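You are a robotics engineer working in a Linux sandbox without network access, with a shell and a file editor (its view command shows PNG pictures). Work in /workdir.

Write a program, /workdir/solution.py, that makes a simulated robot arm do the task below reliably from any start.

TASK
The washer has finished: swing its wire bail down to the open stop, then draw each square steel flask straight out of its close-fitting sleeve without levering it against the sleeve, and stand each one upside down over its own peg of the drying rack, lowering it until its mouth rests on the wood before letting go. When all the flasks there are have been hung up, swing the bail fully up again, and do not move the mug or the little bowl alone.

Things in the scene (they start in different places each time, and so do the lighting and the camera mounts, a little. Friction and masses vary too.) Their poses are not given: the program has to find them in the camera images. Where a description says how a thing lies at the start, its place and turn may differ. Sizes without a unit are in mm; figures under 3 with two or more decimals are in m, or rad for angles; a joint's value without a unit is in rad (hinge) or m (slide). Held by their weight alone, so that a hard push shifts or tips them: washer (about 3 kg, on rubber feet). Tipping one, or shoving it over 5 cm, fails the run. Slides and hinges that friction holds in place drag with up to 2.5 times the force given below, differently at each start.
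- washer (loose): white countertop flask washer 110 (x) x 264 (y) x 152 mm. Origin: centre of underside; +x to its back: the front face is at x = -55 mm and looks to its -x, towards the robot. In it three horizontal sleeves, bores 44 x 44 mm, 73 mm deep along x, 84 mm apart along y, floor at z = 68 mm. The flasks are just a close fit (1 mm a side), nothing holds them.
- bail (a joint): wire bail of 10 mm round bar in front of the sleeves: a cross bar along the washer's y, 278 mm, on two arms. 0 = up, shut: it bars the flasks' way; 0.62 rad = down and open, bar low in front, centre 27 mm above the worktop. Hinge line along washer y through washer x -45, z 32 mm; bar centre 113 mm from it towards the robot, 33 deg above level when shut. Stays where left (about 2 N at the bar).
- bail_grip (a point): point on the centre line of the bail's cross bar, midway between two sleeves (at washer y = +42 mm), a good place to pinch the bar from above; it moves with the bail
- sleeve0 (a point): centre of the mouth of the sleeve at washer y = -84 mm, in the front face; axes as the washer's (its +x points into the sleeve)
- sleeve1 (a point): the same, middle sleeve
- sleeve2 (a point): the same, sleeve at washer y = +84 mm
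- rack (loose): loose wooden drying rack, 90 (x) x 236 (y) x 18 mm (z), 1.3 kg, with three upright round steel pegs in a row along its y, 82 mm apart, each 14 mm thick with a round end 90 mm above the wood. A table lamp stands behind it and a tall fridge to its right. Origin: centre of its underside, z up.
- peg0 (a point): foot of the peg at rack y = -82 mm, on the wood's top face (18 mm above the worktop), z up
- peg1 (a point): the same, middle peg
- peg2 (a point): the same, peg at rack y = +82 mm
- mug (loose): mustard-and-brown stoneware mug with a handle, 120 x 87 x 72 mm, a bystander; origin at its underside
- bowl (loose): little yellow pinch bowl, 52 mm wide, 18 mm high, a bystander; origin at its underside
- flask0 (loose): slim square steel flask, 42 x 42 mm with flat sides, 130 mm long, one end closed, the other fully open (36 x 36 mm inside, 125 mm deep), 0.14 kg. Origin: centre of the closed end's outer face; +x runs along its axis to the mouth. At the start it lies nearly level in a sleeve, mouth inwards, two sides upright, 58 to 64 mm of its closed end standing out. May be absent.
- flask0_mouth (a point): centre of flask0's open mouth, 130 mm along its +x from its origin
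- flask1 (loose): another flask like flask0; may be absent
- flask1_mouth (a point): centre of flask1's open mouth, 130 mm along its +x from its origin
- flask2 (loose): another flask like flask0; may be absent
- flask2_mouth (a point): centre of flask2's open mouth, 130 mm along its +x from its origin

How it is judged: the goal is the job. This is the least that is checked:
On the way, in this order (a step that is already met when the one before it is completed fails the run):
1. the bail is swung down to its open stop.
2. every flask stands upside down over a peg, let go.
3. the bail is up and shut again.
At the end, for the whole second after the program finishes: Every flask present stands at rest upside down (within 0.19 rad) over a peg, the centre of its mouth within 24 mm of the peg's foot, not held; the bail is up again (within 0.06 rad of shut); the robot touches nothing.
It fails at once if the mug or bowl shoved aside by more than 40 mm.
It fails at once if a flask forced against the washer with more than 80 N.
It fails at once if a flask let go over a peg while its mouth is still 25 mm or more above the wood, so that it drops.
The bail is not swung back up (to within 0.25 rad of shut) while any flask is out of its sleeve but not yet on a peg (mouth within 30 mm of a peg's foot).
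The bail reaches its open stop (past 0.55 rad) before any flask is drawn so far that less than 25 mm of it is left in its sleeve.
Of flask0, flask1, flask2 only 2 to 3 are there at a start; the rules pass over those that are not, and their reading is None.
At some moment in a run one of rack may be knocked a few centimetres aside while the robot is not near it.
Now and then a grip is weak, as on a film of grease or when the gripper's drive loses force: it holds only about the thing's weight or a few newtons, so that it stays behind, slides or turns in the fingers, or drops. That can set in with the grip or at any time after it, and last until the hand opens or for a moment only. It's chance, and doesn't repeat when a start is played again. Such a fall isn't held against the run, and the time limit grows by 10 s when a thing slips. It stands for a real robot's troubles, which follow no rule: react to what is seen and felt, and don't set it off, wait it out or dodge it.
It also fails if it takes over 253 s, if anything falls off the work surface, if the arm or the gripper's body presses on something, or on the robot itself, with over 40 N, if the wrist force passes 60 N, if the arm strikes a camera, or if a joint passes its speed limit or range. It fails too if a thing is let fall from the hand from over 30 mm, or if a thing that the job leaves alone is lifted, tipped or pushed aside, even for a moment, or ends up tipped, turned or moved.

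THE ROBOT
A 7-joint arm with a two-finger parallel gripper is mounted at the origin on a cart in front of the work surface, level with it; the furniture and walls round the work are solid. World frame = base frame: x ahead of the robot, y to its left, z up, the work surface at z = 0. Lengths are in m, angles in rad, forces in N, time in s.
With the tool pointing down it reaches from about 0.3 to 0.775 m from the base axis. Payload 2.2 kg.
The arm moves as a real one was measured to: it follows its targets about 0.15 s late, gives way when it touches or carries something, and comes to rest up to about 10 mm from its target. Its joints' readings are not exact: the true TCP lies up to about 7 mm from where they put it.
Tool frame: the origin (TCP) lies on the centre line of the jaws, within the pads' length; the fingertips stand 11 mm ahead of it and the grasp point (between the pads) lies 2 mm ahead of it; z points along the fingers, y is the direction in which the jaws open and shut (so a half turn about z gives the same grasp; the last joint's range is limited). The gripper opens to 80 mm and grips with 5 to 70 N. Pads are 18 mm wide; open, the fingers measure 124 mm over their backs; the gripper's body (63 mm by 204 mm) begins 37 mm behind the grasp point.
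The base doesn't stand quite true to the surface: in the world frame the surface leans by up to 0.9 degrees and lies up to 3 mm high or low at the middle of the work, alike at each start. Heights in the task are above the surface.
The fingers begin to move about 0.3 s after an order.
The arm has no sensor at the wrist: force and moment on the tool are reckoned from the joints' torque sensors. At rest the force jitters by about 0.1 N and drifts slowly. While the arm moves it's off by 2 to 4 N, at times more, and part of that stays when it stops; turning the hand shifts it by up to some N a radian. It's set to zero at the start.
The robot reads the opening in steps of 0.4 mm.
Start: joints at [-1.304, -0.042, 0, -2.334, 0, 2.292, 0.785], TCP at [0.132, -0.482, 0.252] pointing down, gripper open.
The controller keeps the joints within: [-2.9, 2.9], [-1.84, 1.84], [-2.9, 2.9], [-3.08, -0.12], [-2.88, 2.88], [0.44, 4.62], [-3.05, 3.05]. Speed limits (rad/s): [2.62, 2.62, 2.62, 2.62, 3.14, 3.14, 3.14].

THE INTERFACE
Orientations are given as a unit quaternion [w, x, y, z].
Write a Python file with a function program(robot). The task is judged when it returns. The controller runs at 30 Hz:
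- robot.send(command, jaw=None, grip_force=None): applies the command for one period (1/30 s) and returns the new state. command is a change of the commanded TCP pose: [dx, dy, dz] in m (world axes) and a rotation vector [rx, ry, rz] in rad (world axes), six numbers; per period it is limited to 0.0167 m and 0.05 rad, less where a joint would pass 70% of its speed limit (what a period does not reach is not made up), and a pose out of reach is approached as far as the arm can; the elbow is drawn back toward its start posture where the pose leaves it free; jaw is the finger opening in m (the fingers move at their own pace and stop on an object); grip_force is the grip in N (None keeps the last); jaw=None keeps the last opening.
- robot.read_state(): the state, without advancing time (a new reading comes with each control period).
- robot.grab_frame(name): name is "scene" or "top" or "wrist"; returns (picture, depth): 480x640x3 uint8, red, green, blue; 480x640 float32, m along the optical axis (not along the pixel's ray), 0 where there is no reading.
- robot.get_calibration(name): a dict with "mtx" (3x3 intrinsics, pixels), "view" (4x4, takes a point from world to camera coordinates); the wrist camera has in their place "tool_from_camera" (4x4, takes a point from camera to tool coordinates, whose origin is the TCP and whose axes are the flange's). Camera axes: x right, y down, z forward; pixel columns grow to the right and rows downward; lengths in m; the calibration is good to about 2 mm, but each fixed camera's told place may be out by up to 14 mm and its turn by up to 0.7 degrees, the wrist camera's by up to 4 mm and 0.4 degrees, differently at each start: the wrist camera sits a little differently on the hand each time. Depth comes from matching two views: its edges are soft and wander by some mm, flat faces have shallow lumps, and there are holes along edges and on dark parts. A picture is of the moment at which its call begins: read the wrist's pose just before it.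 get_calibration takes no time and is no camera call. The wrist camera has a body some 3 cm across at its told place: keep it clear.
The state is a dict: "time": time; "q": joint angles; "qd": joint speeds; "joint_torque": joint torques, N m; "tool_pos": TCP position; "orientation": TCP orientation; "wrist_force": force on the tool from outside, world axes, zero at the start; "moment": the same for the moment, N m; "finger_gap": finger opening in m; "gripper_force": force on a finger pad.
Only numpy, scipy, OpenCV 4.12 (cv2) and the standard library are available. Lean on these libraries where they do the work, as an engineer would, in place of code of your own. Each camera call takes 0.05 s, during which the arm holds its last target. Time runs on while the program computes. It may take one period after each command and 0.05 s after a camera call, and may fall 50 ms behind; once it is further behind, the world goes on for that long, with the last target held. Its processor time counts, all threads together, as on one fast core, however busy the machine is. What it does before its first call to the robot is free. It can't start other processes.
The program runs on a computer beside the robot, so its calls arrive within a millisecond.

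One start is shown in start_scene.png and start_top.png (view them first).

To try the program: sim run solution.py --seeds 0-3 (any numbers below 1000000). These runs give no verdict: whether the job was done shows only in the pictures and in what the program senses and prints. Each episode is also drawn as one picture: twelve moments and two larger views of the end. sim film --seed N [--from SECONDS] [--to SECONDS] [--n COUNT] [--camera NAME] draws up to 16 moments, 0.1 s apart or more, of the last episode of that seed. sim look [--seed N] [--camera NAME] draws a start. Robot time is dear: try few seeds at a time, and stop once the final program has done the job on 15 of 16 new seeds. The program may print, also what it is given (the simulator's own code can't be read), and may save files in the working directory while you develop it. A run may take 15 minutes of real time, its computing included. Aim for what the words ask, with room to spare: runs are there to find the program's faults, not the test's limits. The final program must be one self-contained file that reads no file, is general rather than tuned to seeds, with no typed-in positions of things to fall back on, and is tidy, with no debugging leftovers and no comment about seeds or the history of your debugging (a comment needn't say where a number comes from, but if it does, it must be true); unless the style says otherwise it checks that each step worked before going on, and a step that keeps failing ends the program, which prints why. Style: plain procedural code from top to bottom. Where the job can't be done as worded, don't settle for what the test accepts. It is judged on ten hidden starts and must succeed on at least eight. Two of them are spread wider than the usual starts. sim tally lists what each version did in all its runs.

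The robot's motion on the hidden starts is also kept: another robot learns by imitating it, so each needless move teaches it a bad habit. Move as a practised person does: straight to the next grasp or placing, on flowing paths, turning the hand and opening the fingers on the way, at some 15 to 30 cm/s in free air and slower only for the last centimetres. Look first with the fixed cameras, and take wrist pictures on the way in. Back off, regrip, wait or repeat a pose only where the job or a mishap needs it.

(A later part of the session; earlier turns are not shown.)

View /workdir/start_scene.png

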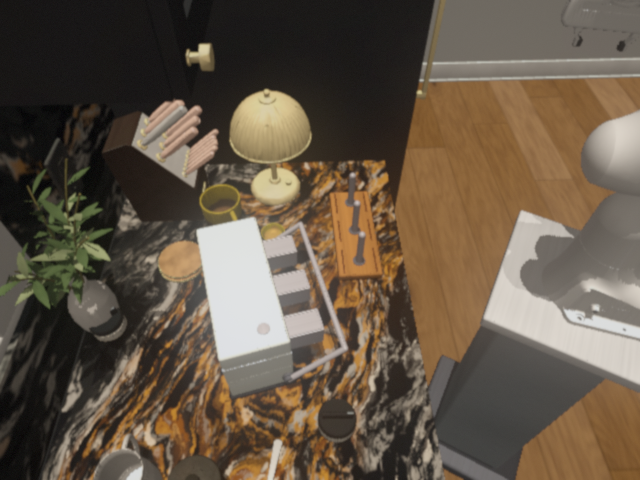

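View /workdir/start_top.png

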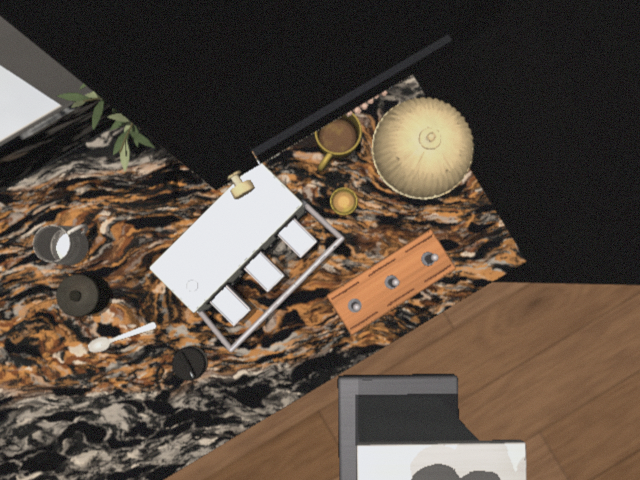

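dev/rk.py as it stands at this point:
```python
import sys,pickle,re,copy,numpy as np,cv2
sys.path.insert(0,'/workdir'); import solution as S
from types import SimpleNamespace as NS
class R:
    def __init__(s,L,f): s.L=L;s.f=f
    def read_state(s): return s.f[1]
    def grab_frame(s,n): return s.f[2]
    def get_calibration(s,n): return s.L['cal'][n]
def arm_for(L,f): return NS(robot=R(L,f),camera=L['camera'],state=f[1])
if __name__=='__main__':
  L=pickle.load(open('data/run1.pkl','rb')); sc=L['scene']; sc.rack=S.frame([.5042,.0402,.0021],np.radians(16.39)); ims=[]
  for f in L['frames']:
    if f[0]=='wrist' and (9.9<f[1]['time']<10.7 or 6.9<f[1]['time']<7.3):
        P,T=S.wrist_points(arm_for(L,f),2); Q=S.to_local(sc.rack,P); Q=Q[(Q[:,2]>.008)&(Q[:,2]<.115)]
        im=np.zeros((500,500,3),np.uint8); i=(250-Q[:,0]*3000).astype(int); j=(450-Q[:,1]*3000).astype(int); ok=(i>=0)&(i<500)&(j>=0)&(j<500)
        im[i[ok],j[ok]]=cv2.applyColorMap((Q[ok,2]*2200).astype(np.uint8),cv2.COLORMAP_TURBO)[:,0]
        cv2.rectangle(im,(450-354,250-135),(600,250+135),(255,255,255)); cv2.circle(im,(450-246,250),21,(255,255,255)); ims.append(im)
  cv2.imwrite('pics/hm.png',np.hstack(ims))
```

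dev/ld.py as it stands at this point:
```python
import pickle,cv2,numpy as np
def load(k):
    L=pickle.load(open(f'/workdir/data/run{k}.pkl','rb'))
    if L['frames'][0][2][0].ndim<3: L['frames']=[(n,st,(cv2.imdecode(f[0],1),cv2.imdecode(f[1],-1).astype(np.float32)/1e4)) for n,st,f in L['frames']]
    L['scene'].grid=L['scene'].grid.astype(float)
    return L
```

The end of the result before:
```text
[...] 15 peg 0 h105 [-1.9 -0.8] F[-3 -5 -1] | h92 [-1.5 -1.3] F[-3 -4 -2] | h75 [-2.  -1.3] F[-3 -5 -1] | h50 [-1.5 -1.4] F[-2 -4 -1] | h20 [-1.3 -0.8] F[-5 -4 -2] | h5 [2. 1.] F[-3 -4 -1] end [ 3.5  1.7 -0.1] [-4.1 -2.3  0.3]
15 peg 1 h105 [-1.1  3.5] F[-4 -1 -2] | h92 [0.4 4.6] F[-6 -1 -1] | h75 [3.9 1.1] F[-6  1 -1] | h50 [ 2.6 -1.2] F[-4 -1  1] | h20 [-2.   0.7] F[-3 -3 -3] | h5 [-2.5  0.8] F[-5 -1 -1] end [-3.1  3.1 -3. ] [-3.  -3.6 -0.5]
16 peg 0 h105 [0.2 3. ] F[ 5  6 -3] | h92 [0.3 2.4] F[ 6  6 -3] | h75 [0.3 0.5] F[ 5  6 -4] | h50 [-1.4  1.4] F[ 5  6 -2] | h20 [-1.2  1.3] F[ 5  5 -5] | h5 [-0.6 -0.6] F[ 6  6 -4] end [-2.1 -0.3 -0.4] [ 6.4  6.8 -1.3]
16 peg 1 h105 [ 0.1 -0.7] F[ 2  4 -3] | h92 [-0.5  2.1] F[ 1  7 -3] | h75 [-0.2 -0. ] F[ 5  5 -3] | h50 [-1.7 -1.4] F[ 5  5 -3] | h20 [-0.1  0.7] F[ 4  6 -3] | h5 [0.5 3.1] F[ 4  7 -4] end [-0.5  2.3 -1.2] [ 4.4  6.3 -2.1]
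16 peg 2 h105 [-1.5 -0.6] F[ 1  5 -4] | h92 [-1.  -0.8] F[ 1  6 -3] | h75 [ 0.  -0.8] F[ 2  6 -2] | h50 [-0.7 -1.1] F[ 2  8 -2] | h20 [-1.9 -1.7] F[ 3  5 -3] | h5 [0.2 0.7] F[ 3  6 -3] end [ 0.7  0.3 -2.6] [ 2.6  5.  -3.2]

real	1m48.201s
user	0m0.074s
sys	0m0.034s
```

```bash
cd /workdir; grep -E "rack|held|plan_" data/run14.txt | head -20; grep -E "rack|survey" data/run15.txt; grep -E "rack|survey" data/run13.txt; cat > dev/t2.py <<'E'
from rk import *
from ld import load
rows=[]
for k in (13,15):
  L=load(k); ims=[]
  for f in [f for f in L['frames'] if f[0]=='top'][:4]:
    H=S.height_map(S.fixed_points(arm_for(L,f),'top')); v=S.rack_votes(H)
    im=np.dstack([(v<0)*120,(v>0)*220,np.isfinite(H)*(v==0)*200]).astype(np.uint8)[40:160,70:200][::-1,::-1]
    ims.append(np.vstack([cv2.resize(im,None,fx=3.5,fy=3.5,interpolation=0),cv2.resize(f[2][0][130:400,250:542,::-1],(455,420))]))
  while len(ims)<4: ims.append(ims[0]*0)
  rows.append(np.hstack(ims))
cv2.imwrite('pics/hm.png',np.vstack(rows))
E
python3 dev/t2.py
```

View /workdir/pics/hm.png

```text
  5.9-  5.9 w 20 plan_grasp [287ms] lean 10 cost 14.8
  8.2-  8.2 w 27 check_rack [74ms] 542.6 26.4 -0.3 y28.55
  8.2-  8.2 w 27 plan_carry [252ms] peg 1 yaw -160 cost 12.0
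 10.2- 10.2 w 32 see_held [23ms] 10.1 15.6 -1.0
 12.0- 12.0 w 39 see_held [24ms] 10.2 15.6 -0.9
 12.0- 12.0 w 39 see_rack [4ms] True 541.8 17.1 -0.3 y28.55
 12.2- 12.2 w 40 see_held [13ms] 10.1 15.6 -1.0
 12.2- 12.2 w 40 see_rack [3ms] True 542.5 16.1 -0.3 y28.55
 13.2- 13.2 w 43 see_held [20ms] 10.1 15.6 -0.8
 14.9- 14.9 w 46 plan_grasp [222ms] lean 10 cost 15.2
 20.3- 20.3 w 52 check_rack [55ms] 542.5 16.1 -0.3 y28.55
 20.3- 20.3 w 52 plan_carry [180ms] peg 2 yaw -152 cost 10.4
 22.1- 22.1 w 54 see_held [10ms] 9.8 16.6 -1.0
 22.1- 22.1 w 54 see_rack [0ms] False 542.5 16.1 -0.3 y28.55
 22.3- 22.3 w 55 see_held [11ms] 9.9 16.6 -0.9
 24.9- 24.9 w 60 see_held [11ms] 15.8 16.6 -2.2
 24.9- 24.9 w 60 see_rack [0ms] False 542.5 16.1 -0.3 y28.55
 25.1- 25.1 w 61 check_rack [66ms] 542.5 16.1 -0.3 y28.55
 25.1- 25.1 w 61 plan_carry [172ms] peg 2 yaw -152 cost 4.9
 25.3- 25.3 w 61 see_held [11ms] 15.9 16.6 -2.1
  0.0-  0.0 w  3 survey [1024ms] W 545.7 317.8 0.0 y5.51 R 484.5 39.8 0.0 y52.14 [0, 1, 2]
  8.8-  8.8 w 35 check_rack [74ms] 491.2 41.5 -1.3 y52.14
 12.2- 12.2 w 46 see_rack [0ms] True 490.5 33.4 1.7 y52.19
 12.7- 12.7 w 47 see_rack [0ms] False 490.5 33.4 1.7 y52.19
 21.5- 21.5 w 59 check_rack [61ms] 452.3 44.0 1.7 y51.74
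 24.6- 24.6 w 67 see_rack [0ms] True 453.5 45.0 1.3 y51.97
 24.9- 24.9 w 68 see_rack [4ms] True 453.6 44.4 1.6 y52.36
 27.4- 27.4 w 73 check_rack [59ms] 450.8 36.9 1.6 y57.61
  0.0-  0.0 w  4 survey [1118ms] W 514.3 384.6 0.0 y54.53 R 466.3 146.2 0.0 y50.89 [0, 1, 2]
  8.4-  8.4 w 35 check_rack [133ms] 464.9 132.5 -1.3 y58.07
 10.7- 10.7 w 45 see_rack [0ms] True 477.5 142.5 0.9 y52.98
 11.1- 11.1 w 46 see_rack [0ms] True 477.8 141.6 0.1 y52.53
 18.1- 18.1 w 56 check_rack [53ms] 488.8 145.6 0.1 y46.85
```

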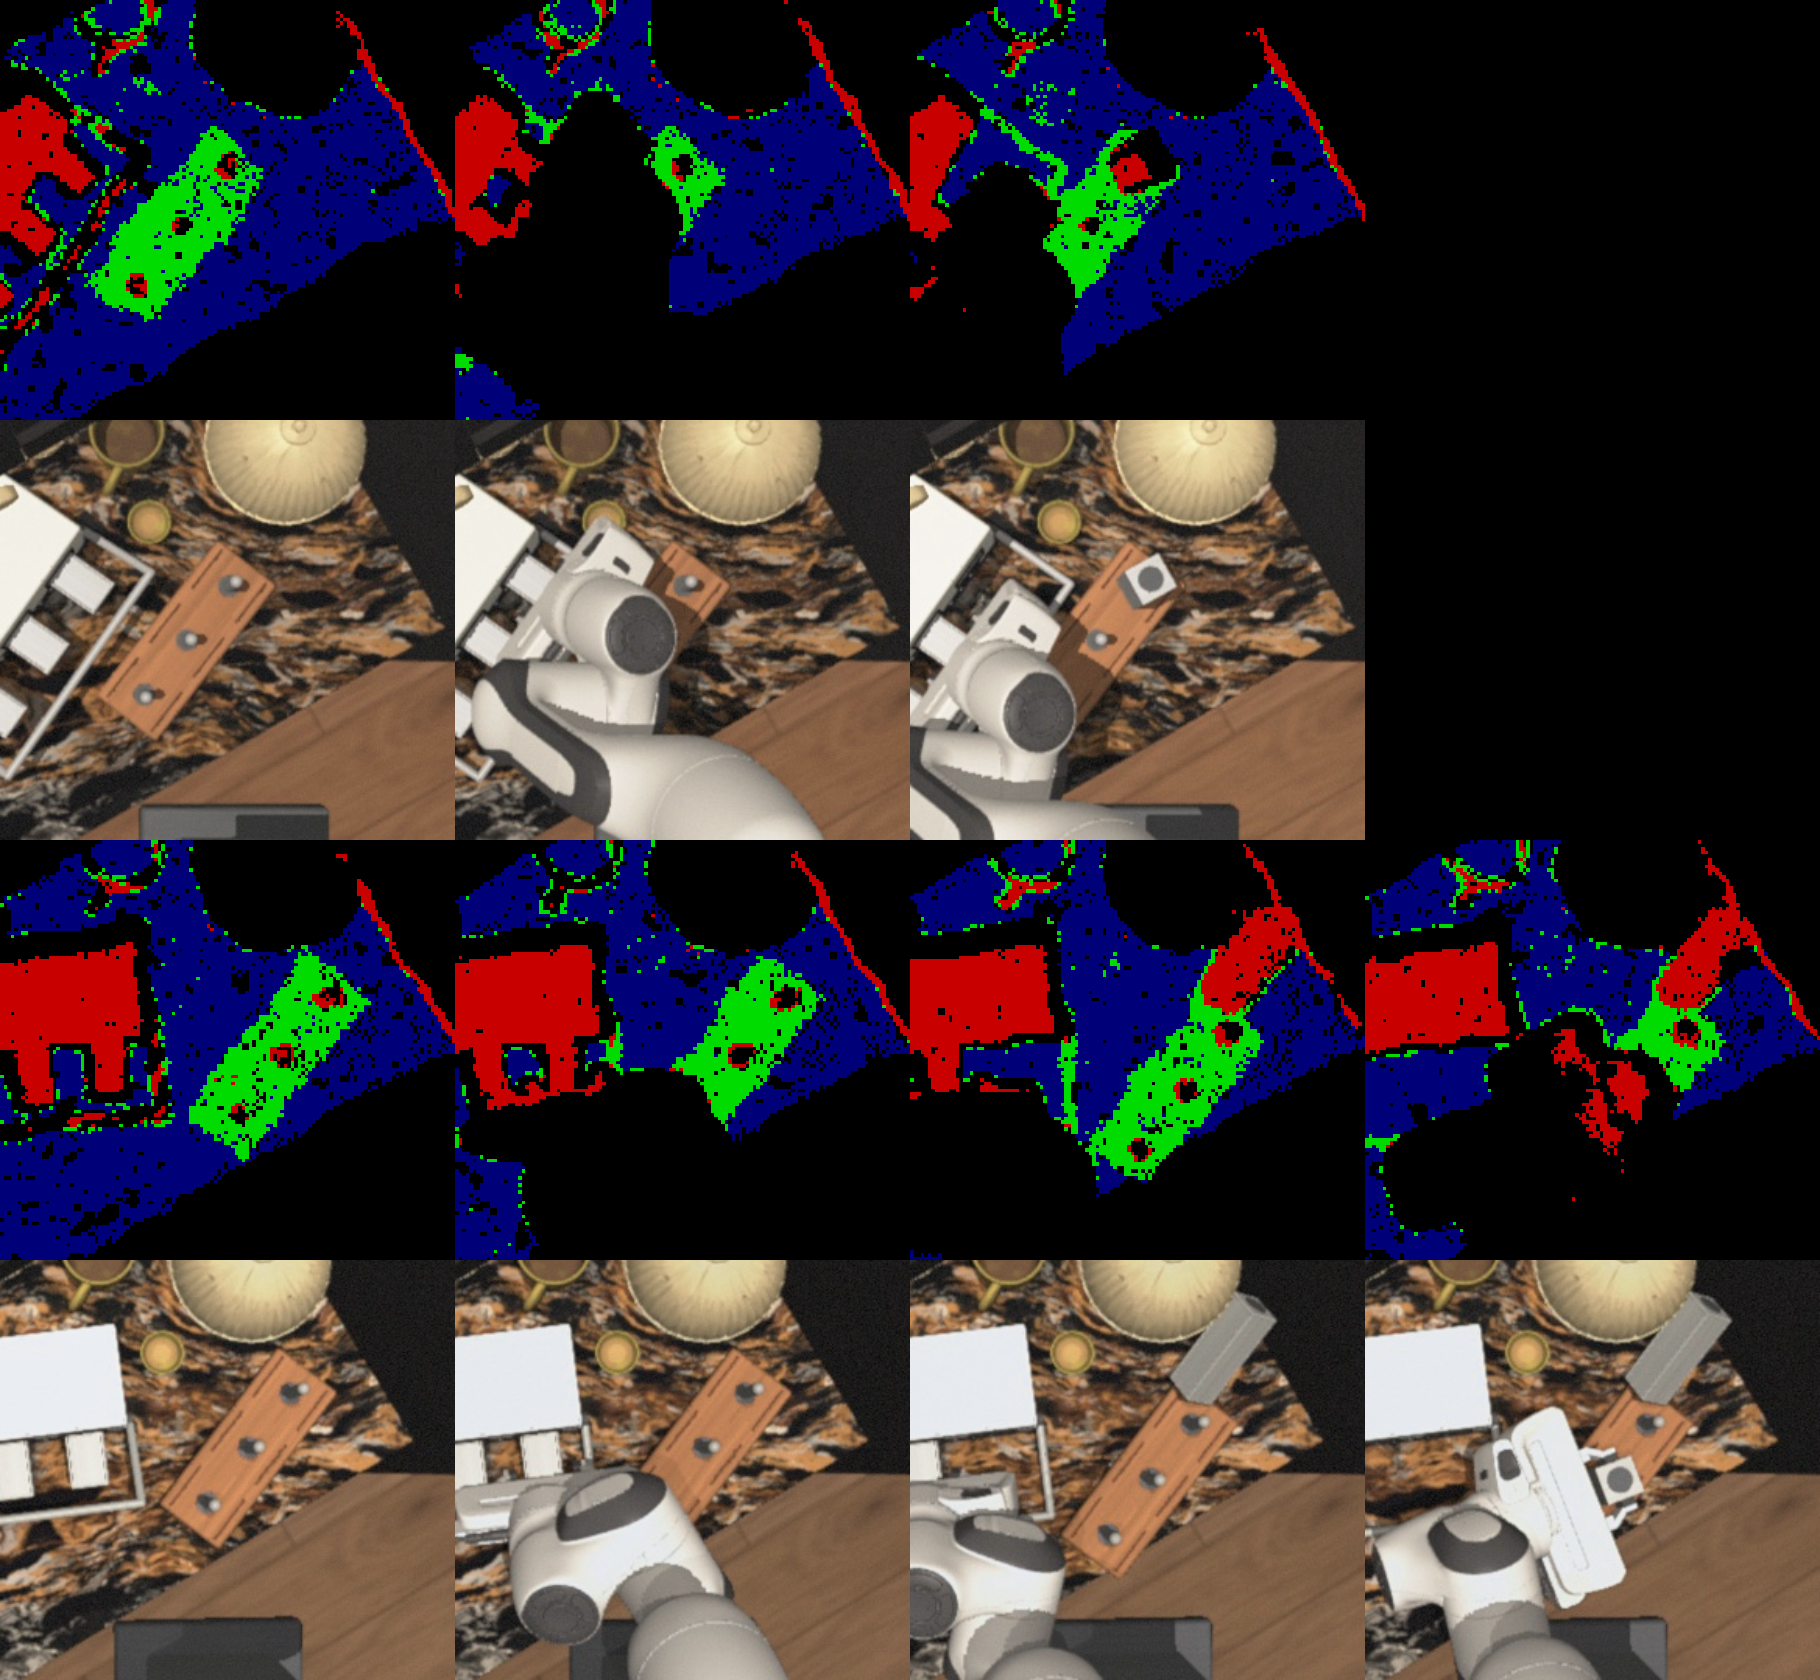

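```bash
cd /workdir; sim film --seed 7 --from 11.6 --to 13.2 --n 12 --camera top; cat > dev/t3.py <<'E'
from rk import *
from ld import load
L=load(15)
for x in L['steps']:
    if 11.5<x[2]['time']<13.8 and round(x[2]['time']*30)%6==0: print('%.1f'%x[2]['time'],x[2]['tool_pos'].round(3),np.linalg.norm(x[2]['tool_pos']-[.49,.033,0]).round(3))
def template(x,y,yaw,size=S.RACK_SIZE):
    out = np.maximum(np.abs(x * np.cos(yaw) + y * np.sin(yaw)) - size[0] / 2,np.abs(y * np.cos(yaw) - x * np.sin(yaw)) - size[1] / 2)
    return -np.tanh(out / .004) * np.clip((0.02 - out) / 0.01, 0, 1)
for k in (2,3,4,8,10,13,14,15,16):
  L=load(k); p0=None
  for f in [f for f in L['frames'] if f[0]=='top']:
    v=S.rack_votes(S.height_map(S.fixed_points(arm_for(L,f),'top')))
    if p0 is None: p0=S.match_rectangle(v,S.RACK_SIZE,np.radians(np.arange(-90,90,7.5)))[0]
    v=v*(np.linalg.norm(S.MAP_CELLS-p0[:2],axis=-1)<.23)
    p,sc=S.match_rectangle(v,S.RACK_SIZE,p0[2]+np.radians(np.arange(-24,25,8)))
    s0=(v*template(S.MAP_CELLS[...,0]-p0[0],S.MAP_CELLS[...,1]-p0[1],p0[2])).sum()*.004**2/.09/.236
    print(k,'%.1f'%f[1]['time'],((p-p0)*[1e3,1e3,57.3]).round(1),'%.2f gain %.3f'%(sc,sc-s0))
E
python3 dev/t3.py
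```

```text
picture: /workdir/pics/part_0_7.png
11.6 [0.374 0.208 0.146] 0.256
11.8 [0.386 0.195 0.168] 0.256
12.0 [0.398 0.18  0.183] 0.252
12.2 [0.412 0.163 0.188] 0.242
12.4 [0.428 0.142 0.197] 0.233
12.6 [0.439 0.12  0.207] 0.23
12.8 [0.452 0.104 0.216] 0.23
13.0 [0.463 0.091 0.222] 0.231
13.2 [0.479 0.07  0.232] 0.235
13.4 [0.495 0.049 0.241] 0.242
13.6 [0.509 0.035 0.249] 0.25
13.8 [0.523 0.02  0.256] 0.258
2 0.1 [-0.1 -0.  -0. ] 0.96 gain 0.000
2 7.8 [ 2.6 -1.9  2.7] 0.83 gain 0.029
2 17.1 [ 1.9 -0.9  3.4] 0.83 gain 0.038
3 0.1 [0. 0. 0.] 0.86 gain -0.000
3 7.8 [ 0.2 -0.5 -1. ] 0.76 gain 0.002
3 18.3 [-1.  -0.7 -1.2] 0.77 gain 0.008
3 28.9 [-3.7  1.8 -0.6] 0.67 gain 0.016
4 0.1 [ 0. -0. -0.] 0.99 gain -0.000
4 8.5 [-0.8 -2.2  0.7] 0.27 gain 0.003
4 17.3 [ 12.8 -14.    4. ] 0.62 gain 0.044
4 26.2 [-0.6 -1.6  0.6] 0.64 gain 0.006
8 0.1 [-0. -0.  0.] 0.96 gain -0.000
8 11.9 [-0.5  1.1  0.5] 0.84 gain 0.001
8 22.5 [ 1.3 -3.9  0.3] 0.80 gain 0.021
8 32.6 [ 1.2 -2.8  0.8] 0.66 gain 0.009
10 0.1 [-0. -0.  0.] 1.01 gain -0.000
10 8.3 [-0.9  1.7  0.3] 0.92 gain 0.004
10 18.8 [ 0.5 -0.5  0.4] 0.89 gain 0.002
10 30.5 [-1.   2.6  0.7] 0.76 gain 0.009
10 41.1 [ 1.8 -0.8 -0.5] 0.58 gain 0.007
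13 0.1 [ 0.  -0.1 -0. ] 0.97 gain -0.000
13 8.4 [ -3.9 -13.3   7.3] 0.30 gain 0.021
13 18.1 [ 6.5 -8.2  1.5] 0.59 gain 0.036
14 0.1 [0.2 0.  0.1] 0.87 gain -0.000
14 8.2 [-1.6 -0.1 -1.4] 0.90 gain 0.006
14 20.3 [-2.2  1.2 -0.2] 0.75 gain 0.007
14 25.1 [ 0.1  1.  -2. ] 0.45 gain 0.011
14 34.1 [-2.   3.2  0.7] 0.65 gain 0.019
15 0.1 [ 0.  -0.1  0. ] 1.01 gain -0.000
15 8.8 [ 0.8 -1.8 -0. ] 0.73 gain 0.003
15 21.5 [-37.3  10.4   0.2] 0.82 gain 0.383
15 27.4 [-41.4   2.8   5.2] 0.32 gain 0.138
15 27.4 [ -7.8 -16.3   9. ] 0.34 gain 0.146
15 30.2 [-40.5  11.8  -0.7] 0.68 gain 0.354
16 0.1 [ 0. -0. -0.] 0.99 gain 0.000
16 8.2 [0.  2.5 0.7] 0.93 gain 0.006
16 18.7 [ 0.2 -0.9  1.1] 0.86 gain 0.004
16 30.4 [-0.6 -0.9  1.4] 0.73 gain 0.007
16 41.1 [0.5 0.5 0.9] 0.59 gain 0.004
```

View /workdir/pics/part_0_7.png

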